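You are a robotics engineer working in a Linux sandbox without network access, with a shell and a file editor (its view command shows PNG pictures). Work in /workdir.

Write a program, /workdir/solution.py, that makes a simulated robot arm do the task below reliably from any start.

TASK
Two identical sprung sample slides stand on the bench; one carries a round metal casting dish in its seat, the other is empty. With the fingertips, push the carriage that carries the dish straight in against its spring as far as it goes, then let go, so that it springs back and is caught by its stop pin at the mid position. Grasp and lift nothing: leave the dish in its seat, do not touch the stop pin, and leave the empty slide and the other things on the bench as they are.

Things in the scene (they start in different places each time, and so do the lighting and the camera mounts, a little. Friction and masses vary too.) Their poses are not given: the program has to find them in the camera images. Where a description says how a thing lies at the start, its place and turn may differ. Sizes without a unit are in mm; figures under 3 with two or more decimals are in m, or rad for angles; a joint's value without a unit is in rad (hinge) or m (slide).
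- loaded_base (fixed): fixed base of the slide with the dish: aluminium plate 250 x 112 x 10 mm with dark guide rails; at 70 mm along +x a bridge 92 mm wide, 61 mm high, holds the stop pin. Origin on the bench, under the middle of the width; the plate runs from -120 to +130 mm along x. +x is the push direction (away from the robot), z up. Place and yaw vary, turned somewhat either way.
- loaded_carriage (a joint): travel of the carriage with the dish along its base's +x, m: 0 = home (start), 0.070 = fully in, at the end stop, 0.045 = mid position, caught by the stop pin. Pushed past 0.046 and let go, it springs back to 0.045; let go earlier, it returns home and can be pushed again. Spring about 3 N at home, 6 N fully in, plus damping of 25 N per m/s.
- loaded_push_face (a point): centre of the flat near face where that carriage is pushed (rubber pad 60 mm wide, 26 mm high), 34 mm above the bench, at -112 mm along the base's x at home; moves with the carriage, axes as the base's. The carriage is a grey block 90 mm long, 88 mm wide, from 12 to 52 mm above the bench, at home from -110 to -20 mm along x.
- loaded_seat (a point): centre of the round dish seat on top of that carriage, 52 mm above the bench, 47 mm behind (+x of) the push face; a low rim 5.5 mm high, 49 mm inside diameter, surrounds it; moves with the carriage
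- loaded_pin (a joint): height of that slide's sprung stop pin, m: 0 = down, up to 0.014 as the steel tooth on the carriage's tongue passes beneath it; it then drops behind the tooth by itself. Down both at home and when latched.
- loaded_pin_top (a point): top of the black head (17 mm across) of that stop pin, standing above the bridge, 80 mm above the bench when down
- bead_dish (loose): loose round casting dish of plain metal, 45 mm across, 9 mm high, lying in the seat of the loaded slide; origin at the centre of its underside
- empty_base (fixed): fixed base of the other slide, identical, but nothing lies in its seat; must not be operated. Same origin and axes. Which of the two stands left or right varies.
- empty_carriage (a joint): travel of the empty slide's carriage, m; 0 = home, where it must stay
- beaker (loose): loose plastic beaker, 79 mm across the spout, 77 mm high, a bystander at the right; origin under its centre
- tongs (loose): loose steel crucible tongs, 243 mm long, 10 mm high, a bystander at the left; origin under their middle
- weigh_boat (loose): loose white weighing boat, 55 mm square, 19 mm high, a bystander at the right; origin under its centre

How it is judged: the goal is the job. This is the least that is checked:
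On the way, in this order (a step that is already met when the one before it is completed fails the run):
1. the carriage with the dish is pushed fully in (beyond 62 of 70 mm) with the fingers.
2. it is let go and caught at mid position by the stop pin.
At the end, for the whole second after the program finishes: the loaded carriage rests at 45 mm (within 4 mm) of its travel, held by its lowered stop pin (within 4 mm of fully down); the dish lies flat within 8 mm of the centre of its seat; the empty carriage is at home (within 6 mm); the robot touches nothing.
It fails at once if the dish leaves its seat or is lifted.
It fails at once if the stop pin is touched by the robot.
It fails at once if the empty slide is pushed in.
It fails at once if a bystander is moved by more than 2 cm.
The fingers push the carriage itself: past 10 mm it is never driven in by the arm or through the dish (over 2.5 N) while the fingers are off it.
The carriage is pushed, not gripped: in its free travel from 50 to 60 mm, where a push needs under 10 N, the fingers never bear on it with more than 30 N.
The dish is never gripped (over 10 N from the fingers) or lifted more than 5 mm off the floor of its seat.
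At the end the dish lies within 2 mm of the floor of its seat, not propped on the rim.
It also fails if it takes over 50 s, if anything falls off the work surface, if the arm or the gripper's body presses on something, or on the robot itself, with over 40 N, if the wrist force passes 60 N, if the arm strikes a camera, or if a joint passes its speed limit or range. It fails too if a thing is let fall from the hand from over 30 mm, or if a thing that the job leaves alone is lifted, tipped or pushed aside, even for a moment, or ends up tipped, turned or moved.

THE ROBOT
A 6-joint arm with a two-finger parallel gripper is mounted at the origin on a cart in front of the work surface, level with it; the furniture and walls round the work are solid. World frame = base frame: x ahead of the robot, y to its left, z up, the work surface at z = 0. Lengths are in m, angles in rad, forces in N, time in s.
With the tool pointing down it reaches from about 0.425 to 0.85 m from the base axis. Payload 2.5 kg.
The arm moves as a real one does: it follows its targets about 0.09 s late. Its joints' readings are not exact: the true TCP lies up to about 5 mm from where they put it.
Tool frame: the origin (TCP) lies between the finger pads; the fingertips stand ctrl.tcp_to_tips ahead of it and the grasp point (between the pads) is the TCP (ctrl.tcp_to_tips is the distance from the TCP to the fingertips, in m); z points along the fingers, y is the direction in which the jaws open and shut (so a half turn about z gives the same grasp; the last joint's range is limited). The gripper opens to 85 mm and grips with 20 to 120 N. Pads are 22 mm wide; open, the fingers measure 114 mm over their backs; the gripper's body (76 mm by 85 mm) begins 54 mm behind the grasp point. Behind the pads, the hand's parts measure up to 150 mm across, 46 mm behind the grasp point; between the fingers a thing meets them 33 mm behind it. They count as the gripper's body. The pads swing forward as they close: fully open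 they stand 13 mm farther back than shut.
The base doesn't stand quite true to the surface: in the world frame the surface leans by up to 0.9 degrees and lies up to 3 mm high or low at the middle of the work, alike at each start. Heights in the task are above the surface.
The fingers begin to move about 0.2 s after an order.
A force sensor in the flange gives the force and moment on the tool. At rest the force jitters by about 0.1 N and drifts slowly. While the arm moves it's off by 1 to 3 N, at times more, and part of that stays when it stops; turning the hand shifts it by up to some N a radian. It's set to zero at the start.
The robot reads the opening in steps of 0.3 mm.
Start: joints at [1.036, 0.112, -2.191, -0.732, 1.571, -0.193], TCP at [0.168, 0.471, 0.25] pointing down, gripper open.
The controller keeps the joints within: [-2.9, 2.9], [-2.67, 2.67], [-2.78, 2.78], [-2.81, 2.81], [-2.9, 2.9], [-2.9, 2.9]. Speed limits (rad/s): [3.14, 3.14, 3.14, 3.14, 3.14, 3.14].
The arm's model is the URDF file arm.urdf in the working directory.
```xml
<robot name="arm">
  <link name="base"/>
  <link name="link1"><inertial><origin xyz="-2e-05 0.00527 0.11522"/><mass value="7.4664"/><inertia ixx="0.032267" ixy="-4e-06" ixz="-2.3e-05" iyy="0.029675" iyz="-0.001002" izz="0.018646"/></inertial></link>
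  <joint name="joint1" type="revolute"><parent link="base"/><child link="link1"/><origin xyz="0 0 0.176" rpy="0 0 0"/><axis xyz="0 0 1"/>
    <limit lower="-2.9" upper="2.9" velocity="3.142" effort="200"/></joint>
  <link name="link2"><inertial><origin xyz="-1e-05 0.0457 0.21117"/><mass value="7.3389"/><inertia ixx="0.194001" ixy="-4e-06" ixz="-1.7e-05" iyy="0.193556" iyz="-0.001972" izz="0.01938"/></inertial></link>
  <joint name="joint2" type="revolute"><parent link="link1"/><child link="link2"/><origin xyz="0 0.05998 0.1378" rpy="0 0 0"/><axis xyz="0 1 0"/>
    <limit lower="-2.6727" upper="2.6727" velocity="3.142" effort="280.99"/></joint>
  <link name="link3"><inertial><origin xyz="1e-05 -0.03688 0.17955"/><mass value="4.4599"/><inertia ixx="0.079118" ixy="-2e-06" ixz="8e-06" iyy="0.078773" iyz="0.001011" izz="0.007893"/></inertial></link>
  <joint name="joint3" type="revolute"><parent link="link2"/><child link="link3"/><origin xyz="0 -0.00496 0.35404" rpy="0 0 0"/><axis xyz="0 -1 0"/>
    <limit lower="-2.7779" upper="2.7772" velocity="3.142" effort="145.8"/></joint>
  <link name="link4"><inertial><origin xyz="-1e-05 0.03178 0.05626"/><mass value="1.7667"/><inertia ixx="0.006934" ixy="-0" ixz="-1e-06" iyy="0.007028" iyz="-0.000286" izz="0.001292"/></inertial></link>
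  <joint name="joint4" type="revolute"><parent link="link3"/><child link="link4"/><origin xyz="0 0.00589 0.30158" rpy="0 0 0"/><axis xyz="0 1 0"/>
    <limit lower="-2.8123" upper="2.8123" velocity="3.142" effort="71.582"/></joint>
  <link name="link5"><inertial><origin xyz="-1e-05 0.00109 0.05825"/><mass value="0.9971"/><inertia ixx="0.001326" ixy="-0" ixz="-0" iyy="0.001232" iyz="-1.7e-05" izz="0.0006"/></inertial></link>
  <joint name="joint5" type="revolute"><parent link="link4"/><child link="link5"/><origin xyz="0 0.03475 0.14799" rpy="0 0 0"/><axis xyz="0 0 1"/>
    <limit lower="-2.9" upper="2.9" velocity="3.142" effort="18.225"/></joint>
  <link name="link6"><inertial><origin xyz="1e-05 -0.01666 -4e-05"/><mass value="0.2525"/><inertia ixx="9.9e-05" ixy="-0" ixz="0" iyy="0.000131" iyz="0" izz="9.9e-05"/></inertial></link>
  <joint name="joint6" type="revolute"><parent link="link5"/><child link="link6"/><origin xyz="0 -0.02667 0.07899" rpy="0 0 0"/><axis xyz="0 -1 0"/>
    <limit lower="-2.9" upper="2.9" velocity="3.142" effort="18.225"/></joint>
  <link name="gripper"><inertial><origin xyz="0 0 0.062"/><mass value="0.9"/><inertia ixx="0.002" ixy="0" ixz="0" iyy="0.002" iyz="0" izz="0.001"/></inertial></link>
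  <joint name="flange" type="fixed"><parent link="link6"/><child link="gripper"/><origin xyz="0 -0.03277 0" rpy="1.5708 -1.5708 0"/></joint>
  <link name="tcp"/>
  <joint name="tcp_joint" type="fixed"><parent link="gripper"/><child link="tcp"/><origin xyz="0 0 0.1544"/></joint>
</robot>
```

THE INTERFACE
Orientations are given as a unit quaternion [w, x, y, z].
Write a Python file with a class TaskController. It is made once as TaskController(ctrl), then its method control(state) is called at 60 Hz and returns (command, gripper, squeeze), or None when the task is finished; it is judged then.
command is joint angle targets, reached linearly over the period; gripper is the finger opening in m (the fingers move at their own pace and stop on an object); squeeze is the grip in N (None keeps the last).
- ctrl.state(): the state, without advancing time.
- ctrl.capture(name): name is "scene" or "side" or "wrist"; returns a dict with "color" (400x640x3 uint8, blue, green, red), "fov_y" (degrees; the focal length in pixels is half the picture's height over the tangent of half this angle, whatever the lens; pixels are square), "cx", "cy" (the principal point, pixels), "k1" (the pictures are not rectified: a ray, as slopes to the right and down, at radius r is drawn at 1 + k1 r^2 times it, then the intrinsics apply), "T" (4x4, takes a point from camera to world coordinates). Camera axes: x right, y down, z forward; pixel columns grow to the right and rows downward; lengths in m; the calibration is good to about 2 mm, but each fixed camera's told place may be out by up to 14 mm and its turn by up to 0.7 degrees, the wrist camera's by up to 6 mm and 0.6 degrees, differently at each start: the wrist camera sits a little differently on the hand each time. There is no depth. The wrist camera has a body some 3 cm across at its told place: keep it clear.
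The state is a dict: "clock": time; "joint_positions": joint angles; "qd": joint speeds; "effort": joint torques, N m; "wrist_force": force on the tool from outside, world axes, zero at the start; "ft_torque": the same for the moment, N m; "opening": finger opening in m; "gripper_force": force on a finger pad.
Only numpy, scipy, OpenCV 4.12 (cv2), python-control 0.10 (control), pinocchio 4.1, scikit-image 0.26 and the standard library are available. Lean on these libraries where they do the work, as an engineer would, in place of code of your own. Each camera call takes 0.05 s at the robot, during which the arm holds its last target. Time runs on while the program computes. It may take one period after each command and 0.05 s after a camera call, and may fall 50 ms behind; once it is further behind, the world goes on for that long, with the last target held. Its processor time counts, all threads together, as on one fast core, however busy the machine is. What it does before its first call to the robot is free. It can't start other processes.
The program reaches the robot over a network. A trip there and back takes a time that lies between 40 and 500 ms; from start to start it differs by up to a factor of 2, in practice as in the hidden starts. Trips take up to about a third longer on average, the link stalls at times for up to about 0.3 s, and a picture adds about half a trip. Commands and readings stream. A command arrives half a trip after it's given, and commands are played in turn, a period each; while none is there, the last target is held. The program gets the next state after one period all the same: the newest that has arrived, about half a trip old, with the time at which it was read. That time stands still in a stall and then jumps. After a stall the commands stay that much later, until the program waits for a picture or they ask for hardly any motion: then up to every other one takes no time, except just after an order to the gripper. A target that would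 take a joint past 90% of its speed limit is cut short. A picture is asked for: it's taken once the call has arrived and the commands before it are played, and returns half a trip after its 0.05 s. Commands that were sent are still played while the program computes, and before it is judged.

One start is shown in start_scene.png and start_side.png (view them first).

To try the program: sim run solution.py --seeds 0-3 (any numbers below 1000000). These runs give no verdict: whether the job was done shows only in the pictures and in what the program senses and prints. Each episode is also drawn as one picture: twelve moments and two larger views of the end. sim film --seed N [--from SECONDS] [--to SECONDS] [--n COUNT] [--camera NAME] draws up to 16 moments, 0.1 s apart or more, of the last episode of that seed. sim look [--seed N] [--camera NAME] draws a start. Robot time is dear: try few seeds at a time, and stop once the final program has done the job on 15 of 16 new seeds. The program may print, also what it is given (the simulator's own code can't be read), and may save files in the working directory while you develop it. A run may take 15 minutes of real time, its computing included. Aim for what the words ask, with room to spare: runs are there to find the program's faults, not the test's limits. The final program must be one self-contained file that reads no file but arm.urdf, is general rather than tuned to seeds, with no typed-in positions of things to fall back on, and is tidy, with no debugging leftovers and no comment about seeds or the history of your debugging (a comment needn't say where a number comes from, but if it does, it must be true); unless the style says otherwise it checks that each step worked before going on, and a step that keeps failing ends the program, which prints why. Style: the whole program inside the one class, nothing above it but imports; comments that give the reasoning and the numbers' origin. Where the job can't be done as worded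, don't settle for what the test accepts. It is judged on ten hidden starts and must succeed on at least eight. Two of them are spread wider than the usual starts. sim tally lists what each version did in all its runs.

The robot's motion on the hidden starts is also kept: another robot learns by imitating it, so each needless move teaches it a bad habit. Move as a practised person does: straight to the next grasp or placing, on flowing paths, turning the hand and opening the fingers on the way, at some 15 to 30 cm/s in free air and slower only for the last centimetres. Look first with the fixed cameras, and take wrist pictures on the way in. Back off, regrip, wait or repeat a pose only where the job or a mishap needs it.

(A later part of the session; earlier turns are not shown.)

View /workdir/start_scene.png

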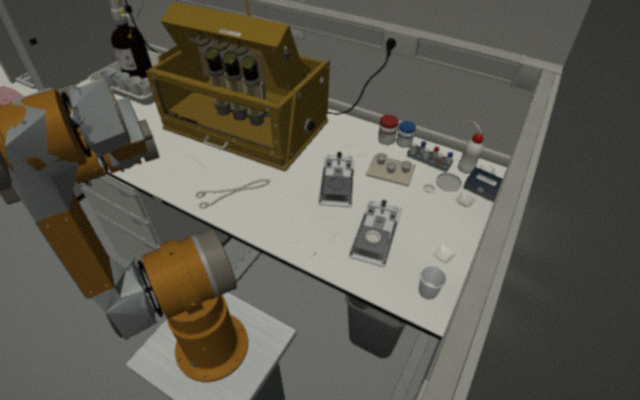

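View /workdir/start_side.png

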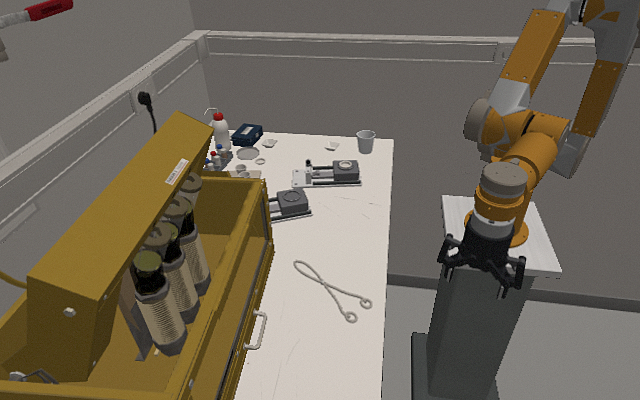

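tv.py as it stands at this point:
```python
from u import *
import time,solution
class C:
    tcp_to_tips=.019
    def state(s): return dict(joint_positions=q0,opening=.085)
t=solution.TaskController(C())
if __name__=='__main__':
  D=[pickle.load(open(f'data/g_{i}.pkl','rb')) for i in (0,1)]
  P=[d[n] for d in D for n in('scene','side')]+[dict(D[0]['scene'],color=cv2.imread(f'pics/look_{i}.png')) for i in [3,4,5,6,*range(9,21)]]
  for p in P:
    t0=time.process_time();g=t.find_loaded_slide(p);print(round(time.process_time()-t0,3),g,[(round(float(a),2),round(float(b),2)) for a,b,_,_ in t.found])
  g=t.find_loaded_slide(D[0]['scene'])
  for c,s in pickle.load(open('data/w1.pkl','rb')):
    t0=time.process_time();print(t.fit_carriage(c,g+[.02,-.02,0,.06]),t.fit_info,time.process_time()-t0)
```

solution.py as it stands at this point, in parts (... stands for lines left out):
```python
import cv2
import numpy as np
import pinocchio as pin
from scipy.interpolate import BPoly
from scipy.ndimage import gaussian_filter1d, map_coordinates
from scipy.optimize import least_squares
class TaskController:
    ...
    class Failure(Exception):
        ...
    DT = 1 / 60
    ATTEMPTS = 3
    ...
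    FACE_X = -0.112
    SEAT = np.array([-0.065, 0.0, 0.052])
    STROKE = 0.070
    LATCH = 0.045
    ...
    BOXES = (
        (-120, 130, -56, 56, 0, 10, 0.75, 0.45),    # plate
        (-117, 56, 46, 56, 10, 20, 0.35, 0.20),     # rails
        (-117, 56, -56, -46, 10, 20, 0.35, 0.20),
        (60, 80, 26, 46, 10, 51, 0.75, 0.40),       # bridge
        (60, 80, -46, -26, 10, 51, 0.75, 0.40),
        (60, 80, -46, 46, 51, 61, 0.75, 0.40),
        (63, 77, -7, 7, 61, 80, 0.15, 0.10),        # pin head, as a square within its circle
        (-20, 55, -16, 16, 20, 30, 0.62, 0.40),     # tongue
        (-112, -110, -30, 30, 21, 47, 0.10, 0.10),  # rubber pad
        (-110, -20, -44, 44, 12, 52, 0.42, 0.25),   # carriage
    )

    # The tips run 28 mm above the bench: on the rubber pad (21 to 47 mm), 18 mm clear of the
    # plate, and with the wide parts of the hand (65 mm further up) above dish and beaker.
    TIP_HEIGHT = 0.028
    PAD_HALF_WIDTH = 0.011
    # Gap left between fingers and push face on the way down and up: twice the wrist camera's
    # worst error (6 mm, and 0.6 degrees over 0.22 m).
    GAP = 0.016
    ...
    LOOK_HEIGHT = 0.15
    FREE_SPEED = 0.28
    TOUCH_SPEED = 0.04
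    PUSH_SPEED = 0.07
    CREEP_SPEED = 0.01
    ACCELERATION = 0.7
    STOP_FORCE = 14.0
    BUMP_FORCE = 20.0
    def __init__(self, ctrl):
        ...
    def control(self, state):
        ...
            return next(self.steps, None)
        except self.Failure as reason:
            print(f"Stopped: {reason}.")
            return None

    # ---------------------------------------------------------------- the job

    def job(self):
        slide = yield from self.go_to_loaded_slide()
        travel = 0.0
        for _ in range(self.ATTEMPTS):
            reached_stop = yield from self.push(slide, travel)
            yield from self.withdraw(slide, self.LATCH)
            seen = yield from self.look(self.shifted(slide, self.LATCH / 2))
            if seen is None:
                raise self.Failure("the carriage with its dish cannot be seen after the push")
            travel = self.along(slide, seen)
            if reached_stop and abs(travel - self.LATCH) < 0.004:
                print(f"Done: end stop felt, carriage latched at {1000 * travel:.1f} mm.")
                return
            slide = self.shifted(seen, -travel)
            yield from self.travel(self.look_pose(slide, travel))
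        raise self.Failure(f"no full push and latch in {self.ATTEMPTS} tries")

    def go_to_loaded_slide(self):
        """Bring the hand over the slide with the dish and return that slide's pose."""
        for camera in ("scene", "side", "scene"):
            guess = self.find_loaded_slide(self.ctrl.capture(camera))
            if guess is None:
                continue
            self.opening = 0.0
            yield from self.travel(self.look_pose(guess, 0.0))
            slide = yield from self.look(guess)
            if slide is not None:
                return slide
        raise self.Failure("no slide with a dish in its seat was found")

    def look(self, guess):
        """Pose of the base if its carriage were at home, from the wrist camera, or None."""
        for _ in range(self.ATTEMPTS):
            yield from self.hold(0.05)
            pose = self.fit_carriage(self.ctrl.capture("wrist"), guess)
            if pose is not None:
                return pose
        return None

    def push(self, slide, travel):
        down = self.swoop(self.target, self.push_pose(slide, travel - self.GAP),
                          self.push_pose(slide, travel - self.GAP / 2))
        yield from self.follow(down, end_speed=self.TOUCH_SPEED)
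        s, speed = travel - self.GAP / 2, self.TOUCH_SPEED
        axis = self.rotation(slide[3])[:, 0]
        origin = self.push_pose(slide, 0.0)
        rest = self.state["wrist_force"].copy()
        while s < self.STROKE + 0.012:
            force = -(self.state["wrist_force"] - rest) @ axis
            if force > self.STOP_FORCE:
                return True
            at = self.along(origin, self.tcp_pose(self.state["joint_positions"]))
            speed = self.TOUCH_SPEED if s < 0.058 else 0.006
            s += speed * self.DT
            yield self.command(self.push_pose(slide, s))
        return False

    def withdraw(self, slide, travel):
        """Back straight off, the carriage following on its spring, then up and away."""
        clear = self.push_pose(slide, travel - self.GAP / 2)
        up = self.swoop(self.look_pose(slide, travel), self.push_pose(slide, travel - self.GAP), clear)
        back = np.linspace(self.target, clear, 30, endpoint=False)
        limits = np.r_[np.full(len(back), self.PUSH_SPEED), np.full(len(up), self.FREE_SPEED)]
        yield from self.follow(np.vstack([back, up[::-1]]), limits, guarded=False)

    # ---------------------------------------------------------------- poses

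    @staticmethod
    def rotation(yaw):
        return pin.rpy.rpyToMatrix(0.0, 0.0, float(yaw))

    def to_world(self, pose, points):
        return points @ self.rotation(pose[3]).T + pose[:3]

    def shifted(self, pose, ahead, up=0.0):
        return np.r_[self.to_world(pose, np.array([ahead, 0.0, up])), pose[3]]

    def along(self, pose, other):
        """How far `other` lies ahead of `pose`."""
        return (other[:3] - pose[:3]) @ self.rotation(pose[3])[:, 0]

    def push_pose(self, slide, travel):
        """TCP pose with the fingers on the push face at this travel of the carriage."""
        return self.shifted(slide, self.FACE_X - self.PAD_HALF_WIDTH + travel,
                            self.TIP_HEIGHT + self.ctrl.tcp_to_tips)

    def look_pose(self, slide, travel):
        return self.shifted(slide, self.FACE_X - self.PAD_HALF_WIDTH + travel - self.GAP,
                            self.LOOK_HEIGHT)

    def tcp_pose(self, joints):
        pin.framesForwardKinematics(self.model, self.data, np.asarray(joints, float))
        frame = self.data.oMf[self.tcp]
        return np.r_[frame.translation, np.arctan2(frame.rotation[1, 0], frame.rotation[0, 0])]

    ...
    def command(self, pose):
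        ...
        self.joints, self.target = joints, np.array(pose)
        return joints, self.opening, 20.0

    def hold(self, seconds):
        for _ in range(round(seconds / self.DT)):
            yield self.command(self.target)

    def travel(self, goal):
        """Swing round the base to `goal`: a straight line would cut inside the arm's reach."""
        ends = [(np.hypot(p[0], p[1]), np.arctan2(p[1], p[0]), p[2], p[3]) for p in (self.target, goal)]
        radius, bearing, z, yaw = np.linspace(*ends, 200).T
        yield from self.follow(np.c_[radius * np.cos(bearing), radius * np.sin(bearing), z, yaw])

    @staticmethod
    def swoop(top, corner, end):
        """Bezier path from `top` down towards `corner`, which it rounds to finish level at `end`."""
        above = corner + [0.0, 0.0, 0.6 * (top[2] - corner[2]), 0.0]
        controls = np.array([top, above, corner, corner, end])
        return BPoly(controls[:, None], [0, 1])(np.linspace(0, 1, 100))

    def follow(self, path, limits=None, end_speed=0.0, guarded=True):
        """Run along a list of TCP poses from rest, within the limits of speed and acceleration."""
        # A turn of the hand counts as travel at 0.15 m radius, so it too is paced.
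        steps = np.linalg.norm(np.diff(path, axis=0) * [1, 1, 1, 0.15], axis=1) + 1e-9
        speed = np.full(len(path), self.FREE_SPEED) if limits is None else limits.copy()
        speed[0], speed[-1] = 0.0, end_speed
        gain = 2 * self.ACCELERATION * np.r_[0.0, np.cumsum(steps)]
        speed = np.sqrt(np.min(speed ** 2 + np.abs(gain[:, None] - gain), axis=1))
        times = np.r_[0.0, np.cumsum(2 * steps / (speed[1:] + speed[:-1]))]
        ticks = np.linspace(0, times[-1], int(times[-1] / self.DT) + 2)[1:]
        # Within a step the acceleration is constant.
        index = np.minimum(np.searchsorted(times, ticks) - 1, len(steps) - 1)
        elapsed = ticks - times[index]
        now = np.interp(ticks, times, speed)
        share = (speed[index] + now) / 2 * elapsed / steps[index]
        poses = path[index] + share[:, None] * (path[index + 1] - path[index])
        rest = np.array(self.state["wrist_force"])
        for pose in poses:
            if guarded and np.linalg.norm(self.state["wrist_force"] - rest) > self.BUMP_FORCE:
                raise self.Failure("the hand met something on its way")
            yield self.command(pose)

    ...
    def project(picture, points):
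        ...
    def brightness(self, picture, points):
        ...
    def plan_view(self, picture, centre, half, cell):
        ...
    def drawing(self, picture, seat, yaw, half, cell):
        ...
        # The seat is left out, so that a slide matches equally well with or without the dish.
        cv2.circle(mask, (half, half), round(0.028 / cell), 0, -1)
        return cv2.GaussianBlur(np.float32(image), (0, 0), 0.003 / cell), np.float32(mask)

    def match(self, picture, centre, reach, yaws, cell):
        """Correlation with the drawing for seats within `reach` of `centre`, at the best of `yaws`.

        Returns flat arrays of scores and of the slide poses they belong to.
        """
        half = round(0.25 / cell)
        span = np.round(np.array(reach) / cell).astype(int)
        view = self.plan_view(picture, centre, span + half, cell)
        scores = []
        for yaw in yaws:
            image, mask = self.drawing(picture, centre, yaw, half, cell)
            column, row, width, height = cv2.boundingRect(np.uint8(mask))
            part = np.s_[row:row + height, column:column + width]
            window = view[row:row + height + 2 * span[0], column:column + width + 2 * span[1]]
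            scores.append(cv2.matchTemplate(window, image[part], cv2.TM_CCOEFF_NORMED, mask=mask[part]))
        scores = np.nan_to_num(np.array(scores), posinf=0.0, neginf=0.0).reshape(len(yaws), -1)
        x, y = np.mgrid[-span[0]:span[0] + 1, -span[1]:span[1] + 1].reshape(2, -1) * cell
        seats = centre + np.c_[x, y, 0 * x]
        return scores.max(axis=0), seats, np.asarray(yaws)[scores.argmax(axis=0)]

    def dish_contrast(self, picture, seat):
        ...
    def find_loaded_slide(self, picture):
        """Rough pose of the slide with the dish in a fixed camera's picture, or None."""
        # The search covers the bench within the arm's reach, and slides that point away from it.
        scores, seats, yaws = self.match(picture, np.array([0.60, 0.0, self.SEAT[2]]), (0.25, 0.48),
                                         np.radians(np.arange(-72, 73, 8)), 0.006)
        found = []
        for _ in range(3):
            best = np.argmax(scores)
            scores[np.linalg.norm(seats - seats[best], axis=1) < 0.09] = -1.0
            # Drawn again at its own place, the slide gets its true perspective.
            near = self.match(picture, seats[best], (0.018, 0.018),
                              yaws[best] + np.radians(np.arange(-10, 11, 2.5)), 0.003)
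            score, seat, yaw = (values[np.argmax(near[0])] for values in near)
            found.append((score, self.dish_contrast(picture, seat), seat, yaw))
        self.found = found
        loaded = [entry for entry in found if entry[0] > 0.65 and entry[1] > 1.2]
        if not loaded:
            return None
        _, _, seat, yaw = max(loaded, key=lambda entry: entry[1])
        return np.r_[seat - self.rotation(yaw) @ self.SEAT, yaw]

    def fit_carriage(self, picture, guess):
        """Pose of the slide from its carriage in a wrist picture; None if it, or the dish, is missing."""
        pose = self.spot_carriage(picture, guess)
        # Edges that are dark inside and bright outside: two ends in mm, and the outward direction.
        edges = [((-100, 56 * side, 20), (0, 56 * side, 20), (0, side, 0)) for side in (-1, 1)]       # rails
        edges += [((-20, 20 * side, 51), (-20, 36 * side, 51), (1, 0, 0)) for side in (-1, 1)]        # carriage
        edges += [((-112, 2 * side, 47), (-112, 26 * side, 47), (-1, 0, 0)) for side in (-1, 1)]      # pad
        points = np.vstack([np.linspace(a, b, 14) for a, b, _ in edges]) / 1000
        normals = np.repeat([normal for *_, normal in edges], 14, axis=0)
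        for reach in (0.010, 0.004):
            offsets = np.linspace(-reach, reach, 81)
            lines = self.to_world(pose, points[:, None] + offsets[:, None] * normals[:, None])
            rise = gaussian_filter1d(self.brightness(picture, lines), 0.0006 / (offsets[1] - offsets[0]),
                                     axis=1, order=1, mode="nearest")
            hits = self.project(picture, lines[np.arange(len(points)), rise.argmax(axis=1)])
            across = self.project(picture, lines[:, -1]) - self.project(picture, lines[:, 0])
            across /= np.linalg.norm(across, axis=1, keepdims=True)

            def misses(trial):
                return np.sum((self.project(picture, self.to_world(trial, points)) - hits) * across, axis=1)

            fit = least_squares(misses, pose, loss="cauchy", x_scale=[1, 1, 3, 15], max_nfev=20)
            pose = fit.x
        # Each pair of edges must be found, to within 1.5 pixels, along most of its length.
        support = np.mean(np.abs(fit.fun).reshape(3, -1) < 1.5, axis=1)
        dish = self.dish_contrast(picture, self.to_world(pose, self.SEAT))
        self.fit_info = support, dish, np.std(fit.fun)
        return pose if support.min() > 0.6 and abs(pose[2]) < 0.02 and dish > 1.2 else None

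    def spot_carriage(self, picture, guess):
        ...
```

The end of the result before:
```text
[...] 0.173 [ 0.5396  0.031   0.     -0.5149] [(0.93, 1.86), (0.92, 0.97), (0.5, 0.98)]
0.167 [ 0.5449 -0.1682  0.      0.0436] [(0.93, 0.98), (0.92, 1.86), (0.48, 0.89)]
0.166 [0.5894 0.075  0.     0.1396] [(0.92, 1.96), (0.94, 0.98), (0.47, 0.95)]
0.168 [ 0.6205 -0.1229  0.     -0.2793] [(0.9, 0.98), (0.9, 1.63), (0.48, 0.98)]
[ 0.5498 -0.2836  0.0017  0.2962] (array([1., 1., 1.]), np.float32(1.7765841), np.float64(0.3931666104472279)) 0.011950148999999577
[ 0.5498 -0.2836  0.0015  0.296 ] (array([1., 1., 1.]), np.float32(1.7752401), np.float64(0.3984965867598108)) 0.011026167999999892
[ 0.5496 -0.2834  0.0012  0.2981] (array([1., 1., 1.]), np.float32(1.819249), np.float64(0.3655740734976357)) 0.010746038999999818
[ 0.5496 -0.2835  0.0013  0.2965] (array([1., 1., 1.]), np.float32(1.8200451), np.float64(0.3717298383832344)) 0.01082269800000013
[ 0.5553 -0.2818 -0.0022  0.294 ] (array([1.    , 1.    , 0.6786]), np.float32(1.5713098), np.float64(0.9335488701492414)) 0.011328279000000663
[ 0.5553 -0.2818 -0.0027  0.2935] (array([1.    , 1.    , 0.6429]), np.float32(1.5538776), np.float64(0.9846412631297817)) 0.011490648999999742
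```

```bash
cd /workdir; cat > logtail.py <<'E'

_Base=TaskController
class TaskController(_Base):
    def __init__(s,ctrl):
        s.L=[];s.P=[];s.slides=[]
        class W:
            tcp_to_tips=ctrl.tcp_to_tips
            def state(_): return ctrl.state()
            def capture(_,n):
                c=ctrl.capture(n);s.P.append((n,len(s.L),dict(c)));return c
        super().__init__(W())
    def fit_carriage(s,p,g):
        r=super().fit_carriage(p,g);s.slides.append(r);print('fit',np.round(g,4),None if r is None else np.round(r,4));return r
    def control(s,st):
        r=super().control(st)
        s.L.append((dict(st),s.target.copy()))
        if r is None:
            import pickle,glob
            n='data/r_%03d.pkl'%len(glob.glob('data/r_*'));print(n)
            pickle.dump((s.L,s.P,s.slides),open(n,'wb'))
        return r
E
cat > pl.py <<'E'
from tv import *
import sys,matplotlib; matplotlib.use('Agg'); import matplotlib.pyplot as plt
N=sys.argv[1:]
fig,ax=plt.subplots(len(N),3,figsize=(20,4.5*len(N)),squeeze=False)
for a,n in zip(ax,N):
    L,P,S=pickle.load(open(f'data/r_{int(n):03d}.pkl','rb'));o=t.push_pose(S[0],0);R=t.rotation(o[3])
    T=np.array([l[0]['clock'] for l in L]);c=np.array([l[1][:3]-o[:3] for l in L])@R*1e3
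    me=np.array([t.tcp_pose(l[0]['joint_positions'])[:3]-o[:3] for l in L])@R*1e3;F=np.array([l[0]['wrist_force'] for l in L])@R
    k=np.arange(len(L))>=P[1][1]
    a[0].plot(T[k],c[k],'--',T[k],me[k]);a[1].plot(T,F);a[1].plot(T[1:],np.linalg.norm(np.diff(c,axis=0),axis=1)*6,'k',lw=.6);k&=me[:,2]<15;a[2].plot(me[k,0],-F[k,0],'.-')
    for b in a:b.grid()
plt.tight_layout();plt.savefig('m.png')
E
cat solution.py logtail.py > dev.py; sim run dev.py --seeds 1; python3 pl.py 0
```

View /workdir/m.png

```text
seed 1: ran (12.47 s, 0.13 s of it while the program computed)
  peaks (forces smoothed over 0.04 s; joint_speed as a share of its limit): {'wrist_N': 24.07, 'joint_speed': 0.28}
  printed:
    fit [ 0.5575 -0.2791  0.      0.2793] [ 0.5496 -0.2835  0.0011  0.2977]
    fit [ 0.5711 -0.2769  0.0011  0.2977] [ 0.5925 -0.2704  0.0009  0.2978]
    Done: end stop felt, carriage latched at 44.8 mm.
    data/r_000.pkl
seed 1 drawn, picture: /workdir/pics/film_4_1.png
1 run
```

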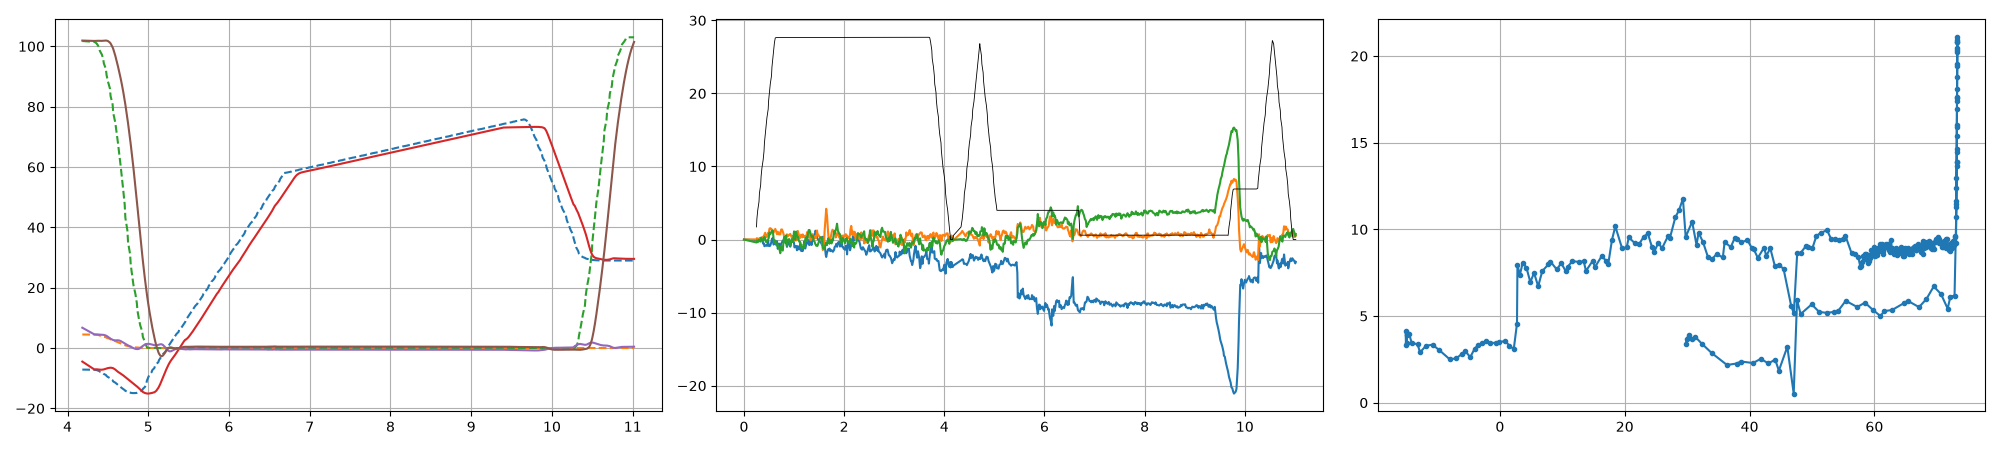

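View /workdir/pics/film_4_1.png

```bash
cd /workdir; sim film --seed 1 --from 4.8 --to 11 --n 6 --camera wrist; python3 -c "
from tv import *
L,P,S=pickle.load(open('data/r_000.pkl','rb'));o=t.push_pose(S[0],0);R=t.rotation(o[3])
for s,c in L:
  if 5.3<s['clock']<5.6 or 9.3<s['clock']<10: print(round(s['clock'],3),round(t.along(o,c)*1e3,2),(t.tcp_pose(s['joint_positions'])-o)[:3]@R*1e3,s['wrist_force']@R)
"
```

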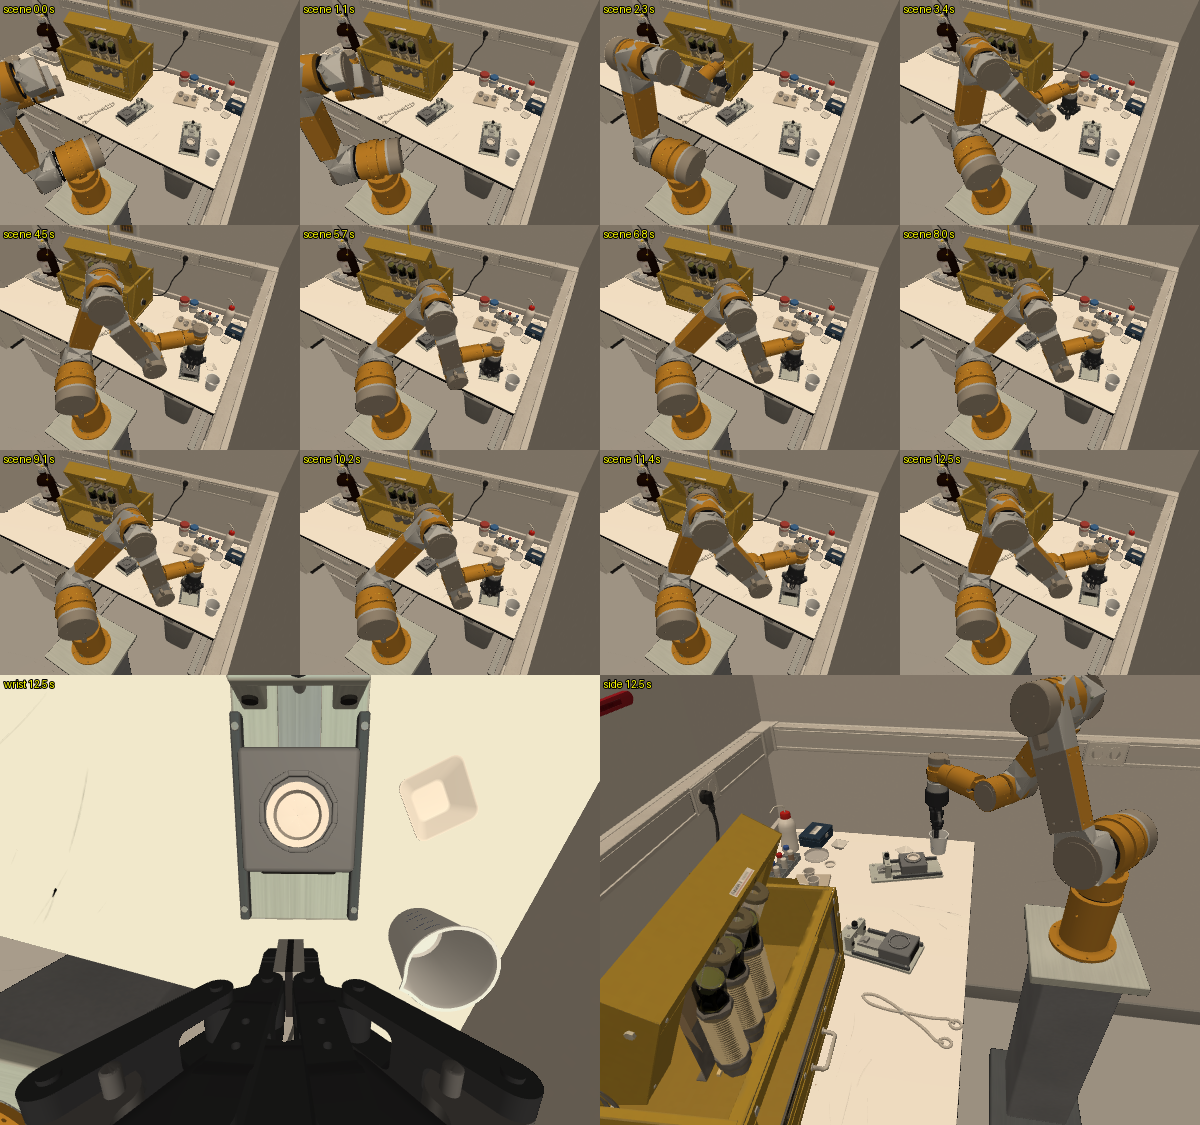

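```text
picture: /workdir/pics/part_0_1.png
5.317 3.33 [-2.8583 -0.5909 -0.0861] [-3.4239  0.6924  0.2919]
5.333 4.0 [-2.2303 -0.395  -0.1712] [-3.5794  1.0051 -0.5253]
5.35 4.67 [-1.5726 -0.2811 -0.1747] [-3.4513  0.2426 -0.3826]
5.375 5.33 [-0.5519 -0.2286 -0.057 ] [-3.4516  0.4634 -0.7172]
5.383 6.0 [-0.2063 -0.2369  0.0001] [-3.4876  0.4517 -0.1732]
5.408 6.67 [ 0.8401 -0.2921  0.1723] [-3.5602  0.1074 -0.2567]
5.425 7.33 [ 1.5341 -0.3338  0.2752] [-3.2885  0.1939 -0.4075]
5.442 8.0 [ 2.2197 -0.3597  0.3627] [-3.0921  0.1931  0.1939]
5.458 8.67 [ 2.7375 -0.4322  0.4303] [-4.5601  1.8583  0.8488]
5.467 9.33 [ 2.8112 -0.4587  0.404 ] [-7.9263  2.14    1.6716]
5.483 10.0 [ 3.1977 -0.3986  0.395 ] [-7.3832  1.9096  1.7859]
5.5 10.67 [ 3.6597 -0.4308  0.3955] [-8.0746  1.7773  1.9746]
5.517 11.33 [ 4.2558 -0.4549  0.4085] [-7.7824  2.34    2.176 ]
5.533 12.0 [ 4.8743 -0.4244  0.4271] [-6.9596  1.8342  1.4307]
5.55 12.67 [ 5.471  -0.4062  0.4559] [-7.4879  1.1385  0.2852]
5.567 13.33 [ 6.1327 -0.3935  0.4924] [-6.7166  1.0428 -0.5167]
5.583 14.0 [ 6.7927 -0.3978  0.496 ] [-7.5985  1.0534 -1.1412]
9.325 73.8 [72.6301 -0.5826  0.4603] [-9.3177  0.9482  4.0329]
9.333 73.9 [72.6781 -0.5802  0.4576] [-9.0779  0.8483  4.0303]
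9.358 74.0 [72.8288 -0.5815  0.4606] [-9.3116  0.672   3.8557]
9.375 74.1 [72.9291 -0.5813  0.4604] [-9.5541  0.2376  4.029 ]
9.383 74.2 [72.9788 -0.5833  0.4621] [-9.615   0.796   3.9188]
9.4 74.3 [73.0773 -0.585   0.462 ] [-9.2037  0.8391  3.6436]
9.425 74.4 [73.1053 -0.6006  0.4405] [-10.7281   1.7788   4.9435]
9.442 74.5 [73.1135 -0.6096  0.4369] [-11.4421   1.9099   5.6247]
9.45 74.6 [73.1201 -0.6134  0.4292] [-11.6225   1.9821   6.0777]
9.475 74.7 [73.1361 -0.6324  0.4108] [-12.3879   2.5163   6.91  ]
9.492 74.8 [73.1425 -0.6405  0.398 ] [-12.9759   3.1721   7.3292]
9.508 74.9 [73.1552 -0.6483  0.3934] [-13.6733   3.1918   7.8163]
9.517 75.0 [73.1613 -0.6507  0.3923] [-13.8902   3.4939   8.2317]
9.542 75.1 [73.1744 -0.6618  0.3816] [-14.4536   4.0499   8.7163]
9.55 75.2 [73.1763 -0.6678  0.3744] [-14.6287   4.2712   9.1197]
9.575 75.3 [73.1928 -0.6932  0.3638] [-15.3933   4.6088   9.9346]
9.583 75.4 [73.1941 -0.695   0.3532] [-15.9155   4.8501  10.0477]
9.6 75.5 [73.2021 -0.7013  0.3466] [-16.0226   5.1068  10.6619]
9.625 75.6 [73.2161 -0.7159  0.3385] [-16.955    5.5107  11.4802]
9.642 75.7 [73.2256 -0.7263  0.3312] [-17.4222   5.8871  11.7651]
9.65 75.8 [73.2303 -0.7274  0.3269] [-17.6573   6.0393  12.1001]
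9.667 75.7 [73.2397 -0.7374  0.3197] [-18.1208   6.5894  12.5352]
9.683 75.42 [73.2505 -0.7485  0.3157] [-18.7781   6.9665  12.9852]
9.708 74.94 [73.261  -0.7584  0.3019] [-19.412    7.5575  13.9215]
9.717 74.28 [73.2674 -0.7653  0.3012] [-19.5705   7.5134  14.2105]
9.733 73.42 [73.2773 -0.7737  0.2942] [-20.2455   8.049   14.8421]
9.75 72.4 [73.2852 -0.7818  0.2853] [-20.3564   7.7762  14.7192]
9.767 71.26 [73.289  -0.8079  0.2703] [-20.8015   8.0996  15.2252]
9.783 70.1 [73.2987 -0.8119  0.2595] [-21.0835   8.2939  15.3343]
9.808 68.95 [73.2946 -0.8004  0.2734] [-20.9011   8.0202  15.0357]
9.817 67.8 [73.2915 -0.7998  0.2706] [-20.8386   8.2024  14.9004]
9.833 66.64 [73.2886 -0.7996  0.2677] [-20.4463   7.9722  14.9666]
9.858 65.49 [73.2392 -0.7357  0.2789] [-17.5587   5.6238  13.5815]
9.875 64.34 [73.1812 -0.679   0.3149] [-13.9056   3.4866  10.8775]
9.883 63.18 [73.1353 -0.6512  0.3257] [-11.3095   1.4352   8.3448]
9.908 62.03 [72.8411 -0.5744  0.303 ] [-6.1832 -1.3205  4.3516]
9.925 60.87 [72.1771 -0.4886  0.1909] [-6.1141 -1.6464  3.5403]
9.933 59.72 [71.7336 -0.4172  0.1221] [-5.4287 -1.4829  3.1709]
9.95 58.57 [70.6696 -0.2785 -0.049 ] [-6.2679 -1.1927  2.7489]
9.967 57.41 [69.5082 -0.1974 -0.2161] [-6.71   -0.9146  2.5695]
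9.983 56.26 [68.3431 -0.1299 -0.3626] [-5.9862 -0.6338  2.8155]
```

```bash
cd /workdir; cat > ed.py <<'E'
s=open('solution.py').read()
def between(a,b,new):
    global s
    i=s.index(a);j=s.index(b,i);s=s[:i]+new+s[j:]
def rep(a,b):
    global s
    assert s.count(a)==1,a
    s=s.replace(a,b)
between("    # The tips run 28","    def __init__",'''    # The tips run 30 mm above the bench: mid-way up the rubber pad (21 to 47 mm), well clear of
    # the plate, and with the wide parts of the hand (65 mm further up) above dish and beaker.
    TIP_HEIGHT = 0.030
    PAD_HALF_WIDTH = 0.011
    # The wrist camera's worst error: 6 mm in its place, and 0.6 degrees over 0.22 m.
    SIGHT_ERROR = 0.008
    # Gap left between the fingers and the push face on the way down and up.
    GAP = 2 * SIGHT_ERROR
    # From this TCP height the wrist camera sees the whole carriage beyond the fingers, and the
    # tips are well above the pins (80 mm) and the beaker (77 mm).
    LOOK_HEIGHT = 0.15

    FREE_SPEED = 0.28
    TOUCH_SPEED = 0.045     # meets the carriage without jolting the dish
    PUSH_SPEED = 0.075      # damping adds under 2 N
    ACCELERATION = 0.6
    # Against the end stop the force was measured to rise by about 8 N per mm of command, and the
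    # readings trail the command by about 0.16 s. So the stop is met at a creep, and there the
    # command may lead the last reading by 2 mm at most, which also bounds the force in a stall.
    CREEP_SPEED = 0.008
    CREEP_LENGTH = 0.002
    LEAD = 0.002
    STOP_FORCE = 6.0        # rise over the push's usual load; twice the sensor's error in motion
    BUMP_FORCE = 20.0       # twice what a push needs, half what the arm may press with

''')
between("    def job(self)","    def withdraw",'''    def job(self):
        slide = yield from self.go_to_loaded_slide()
        travel = 0.0
        for _ in range(self.ATTEMPTS):
            at_stop = yield from self.push(slide, travel)
            # After a push that went wrong the carriage may come all the way home.
            expected = self.LATCH if at_stop else 0.0
            yield from self.withdraw(slide, expected)
            seen = yield from self.look(self.shifted(slide, expected))
            if seen is None:
                raise self.Failure("the carriage with its dish cannot be seen after the push")
            travel = self.along(slide, seen)
            if at_stop and abs(travel - self.LATCH) < 0.004:
                print(f"Done: end stop felt, carriage latched at {1000 * travel:.1f} mm.")
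                return
            print(f"Push failed: end stop {'' if at_stop else 'not '}felt, "
                  f"carriage at {1000 * travel:.1f} mm.")
            slide = self.shifted(seen, -travel)
        raise self.Failure(f"no full push and latch in {self.ATTEMPTS} tries")

    def go_to_loaded_slide(self):
        """Bring the hand over the slide with the dish, shutting it on the way; return that slide's pose."""
        for camera in ("scene", "side", "scene"):
            guess = self.find_loaded_slide(self.ctrl.capture(camera))
            if guess is None:
                continue
            self.opening = 0.0
            yield from self.swing(self.look_pose(guess, 0.0))
            slide = yield from self.look(guess)
            if slide is not None:
                return slide
        raise self.Failure("no slide with a dish in its seat was found")

    def look(self, guess):
        """Find the loaded carriage with the wrist camera, or return None.

        Like `guess`, the answer is the pose the base would have if that carriage were at home.
        """
        for attempt in range(self.ATTEMPTS):
            if attempt:
                # The carriage was perhaps partly hidden: centre on it and get a wider view.
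                yield from self.swing(self.shifted(self.look_pose(guess, 0.0), 0.0, 0.03 * attempt))
            picture = self.ctrl.capture("wrist")
            guess = self.spot_carriage(picture, guess)
            pose = self.fit_carriage(picture, guess)
            if pose is not None:
                return pose
        return None

    def push(self, slide, travel):
        """Come down behind the carriage, now at `travel`, and push. True if the end stop is felt."""
        ahead, speed = travel - self.GAP / 2, self.TOUCH_SPEED
        yield from self.follow(self.swoop(self.target, slide, travel), end_speed=speed)
        origin, axis = self.push_pose(slide, 0.0), self.rotation(slide[3])[:, 0]
        places, forces = [], []
        touch = None
        # Until the touch has been felt, allow for the end stop being nearer than it looked.
        stop = self.STROKE - self.SIGHT_ERROR
        for _ in range(round(8.0 / self.DT)):
            place = self.along(origin, self.tcp_pose(self.state["joint_positions"]))
            force = -np.dot(self.state["wrist_force"], axis)
            places.append(place)
            forces.append(force)
            if touch is None and place > travel + self.GAP:
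                touch = self.find_touch(np.array(places), np.array(forces))
                if touch is not None:
                    stop = touch - travel + self.STROKE
            if place > stop - 0.004 and force > np.median(forces) + self.STOP_FORCE:
                return True
            if force > forces[0] + self.BUMP_FORCE or place > self.STROKE + self.GAP:
                return False
            cruise = self.TOUCH_SPEED if ahead < travel + self.SIGHT_ERROR else self.PUSH_SPEED
            room = max(stop - self.CREEP_LENGTH - ahead, 0.0)
            braking = np.sqrt(self.CREEP_SPEED ** 2 + 0.5 * self.ACCELERATION * room)
            speed = min(cruise, braking, speed + self.ACCELERATION * self.DT)
            ahead = min(ahead + speed * self.DT, max(ahead, stop, place + self.LEAD))
            yield self.command(self.push_pose(slide, ahead))
        return False

    @staticmethod
    def find_touch(places, forces):
        """Where the spring's 3 N preload set in: the step that best fits the record, or None."""
        before = np.arange(1, len(forces))
        after = len(forces) - before
        sums = np.cumsum(forces)[:-1]
        rise = (forces.sum() - sums) / after - sums / before
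        best = np.argmax(rise * np.sqrt(before * after))
        return places[best + 1] if rise[best] > 2.0 else None

''')
between("    def withdraw","    # ---------------------------------------------------------------- poses",'''    def withdraw(self, slide, travel):
        """Back straight off while the spring brings the carriage to `travel`, then up and away.

        The carriage follows the fingers, so it meets its pin gently and the dish stays put.
        """
        up = self.swoop(self.look_pose(slide, travel), slide, travel)[::-1]
        back = np.linspace(self.target, up[0], 30, endpoint=False)
        limits = np.r_[np.full(len(back), self.PUSH_SPEED), np.full(len(up), self.FREE_SPEED)]
        yield from self.follow(np.vstack([back, up]), limits, guarded=False)

''')
between("    def hold(","    def travel(","")
rep("def travel(self, goal)","def swing(self, goal)")
between("    @staticmethod\n    def swoop","    def follow",'''    def swoop(self, top, slide, travel):
        """Bezier path from `top` down into the gap behind the push face, ending level towards it."""
        corner = self.push_pose(slide, travel - self.GAP)
        above = self.shifted(corner, 0.0, 0.6 * (top[2] - corner[2]))
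        end = self.push_pose(slide, travel - self.GAP / 2)
        controls = np.array([top, above, corner, corner, end])
        return BPoly(controls[:, None], [0, 1])(np.linspace(0, 1, 100))

''')
between("        steps = np.linalg.norm(np.diff","        times =",'''        moves = np.diff(path, axis=0) * [1, 1, 1, 0.15]
        steps = np.linalg.norm(moves, axis=1) + 1e-9
        bends = np.linalg.norm(np.diff(moves / steps[:, None], axis=0), axis=1) / steps[1:]
        speed = np.r_[0.0, np.sqrt(self.ACCELERATION / (bends + 1e-6)), end_speed]
        speed = np.minimum(speed, limits)
        # Each point is passed no faster than lets every other point's limit be kept.
        gain = 2 * self.ACCELERATION * np.r_[0.0, np.cumsum(steps)]
        speed = np.sqrt(np.min(speed ** 2 + np.abs(gain[:, None] - gain), axis=1))
''')
rep("limits=None,","limits=FREE_SPEED,")
rep("        self.found = found\n","        self.found = found\n")
rep('''    def fit_carriage(self, picture, guess):
        """Pose of the slide from its carriage in a wrist picture; None if it, or the dish, is missing."""
        pose = self.spot_carriage(picture, guess)
''','''    def fit_carriage(self, picture, pose):
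        """`pose` refined on the edges in a wrist picture; None if they, or the dish, are missing."""
''')
rep("support.min() > 0.6","support.min() > 0.7")
rep("Returns flat arrays of scores and of the slide poses they belong to.","Returns three arrays with an entry for each place tried: score, seat and yaw.")
open('solution.py','w').write(s)
E
python3 ed.py
python3 - <<'E'
s=open('/workdir/logtail.py').read()
s=s.replace("None if r is None else np.round(r,4));return r","None if r is None else np.round(r,4),s.fit_info);return r\n    def find_touch(s,p,f):\n        r=_Base.find_touch(p,f);print('touch',r);return r\n    def find_loaded_slide(s,p):\n        r=super().find_loaded_slide(p);print(r,[(round(float(a),2),round(float(b),2)) for a,b,_,_ in s.found]);return r")
open('/workdir/logtail.py','w').write(s)
E
cat solution.py logtail.py > dev.py; for s in 2 10 11; do sim run dev.py --seeds $s; done; python3 pl.py 1 2 3
```

View /workdir/m.png

View /workdir/pics/part_0_1.png

```text
seed 2: ran (8.67 s, 0.13 s of it while the program computed)
  peaks (forces smoothed over 0.04 s; joint_speed as a share of its limit): {'wrist_N': 17.42, 'joint_speed': 0.37}
  printed:
    [ 0.57091157  0.05415469  0.         -0.18325957] [(0.94, 1.88), (0.94, 0.97), (0.47, 0.9)]
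    fit [ 0.577   0.0429  0.     -0.1833] [ 0.5777  0.0389 -0.0045 -0.207 ] (array([1., 1., 1.]), np.float32(1.9292299), np.float64(0.29937945051174014))
    touch 0.004611826841558745
    fit [ 0.6198  0.0301 -0.0045 -0.207 ] [ 0.6214  0.0303 -0.0038 -0.2057] (array([1., 1., 1.]), np.float32(1.9140518), np.float64(0.34569812938050093))
    Done: end stop felt, carriage latched at 44.5 mm.
    data/r_001.pkl
seed 2 drawn, picture: /workdir/pics/film_5_2.png
1 run
seed 10: ran (9.33 s, 0.13 s of it while the program computed)
  peaks (forces smoothed over 0.04 s; joint_speed as a share of its limit): {'wrist_N': 15.23, 'joint_speed': 0.36}
  printed:
    [ 0.5725682  -0.04281641  0.         -0.60213859] [(0.95, 1.67), (0.93, 0.99), (0.45, 0.97)]
    fit [ 0.5636 -0.0488  0.     -0.6021] [ 0.5629 -0.0483 -0.0062 -0.5932] (array([1., 1., 1.]), np.float32(2.0573072), np.float64(0.27960579096426497))
    touch 0.0035961801274176437
    fit [ 0.6002 -0.0735 -0.0062 -0.5932] [ 0.5998 -0.0736 -0.0056 -0.5934] (array([1., 1., 1.]), np.float32(2.0440383), np.float64(0.2841394608710812))
    Done: end stop felt, carriage latched at 44.7 mm.
    data/r_002.pkl
seed 10 drawn, picture: /workdir/pics/film_6_10.png
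1 run
seed 11: ran (20.34 s, 0.15 s of it while the program computed)
  peaks (forces smoothed over 0.04 s; joint_speed as a share of its limit): {'wrist_N': 17.06, 'joint_speed': 0.45}
  printed:
    [ 0.48717073  0.08499714  0.         -0.46251225] [(0.92, 2.13), (0.93, 0.98), (0.48, 1.04)]
    fit [ 0.5068  0.0931  0.     -0.4625] [ 0.5074  0.0917 -0.0077 -0.4767] (array([1., 1., 1.]), np.float32(2.1381698), np.float64(0.3271254643440228))
    touch 0.004450869100738217
    fit [ 0.5447  0.0725 -0.0077 -0.4767] None (array([1., 0., 1.]), np.float32(2.1786594), np.float64(3.348261645585031))
    fit [ 0.5465  0.0715 -0.0077 -0.4767] [ 0.5473  0.0713 -0.0066 -0.4757] (array([1., 1., 1.]), np.float32(2.1320138), np.float64(0.2533281205600139))
    Push failed: end stop not felt, carriage at 44.9 mm.
    touch 0.04959138228675133
    fit [ 0.5457  0.0721 -0.0066 -0.4757] [ 0.547   0.0716 -0.006  -0.4756] (array([1., 1., 1.]), np.float32(2.125892), np.float64(0.3320618696578381))
    Done: end stop felt, carriage latched at 44.5 mm.
    data/r_003.pkl
seed 11 drawn, picture: /workdir/pics/film_7_11.png
1 run
```

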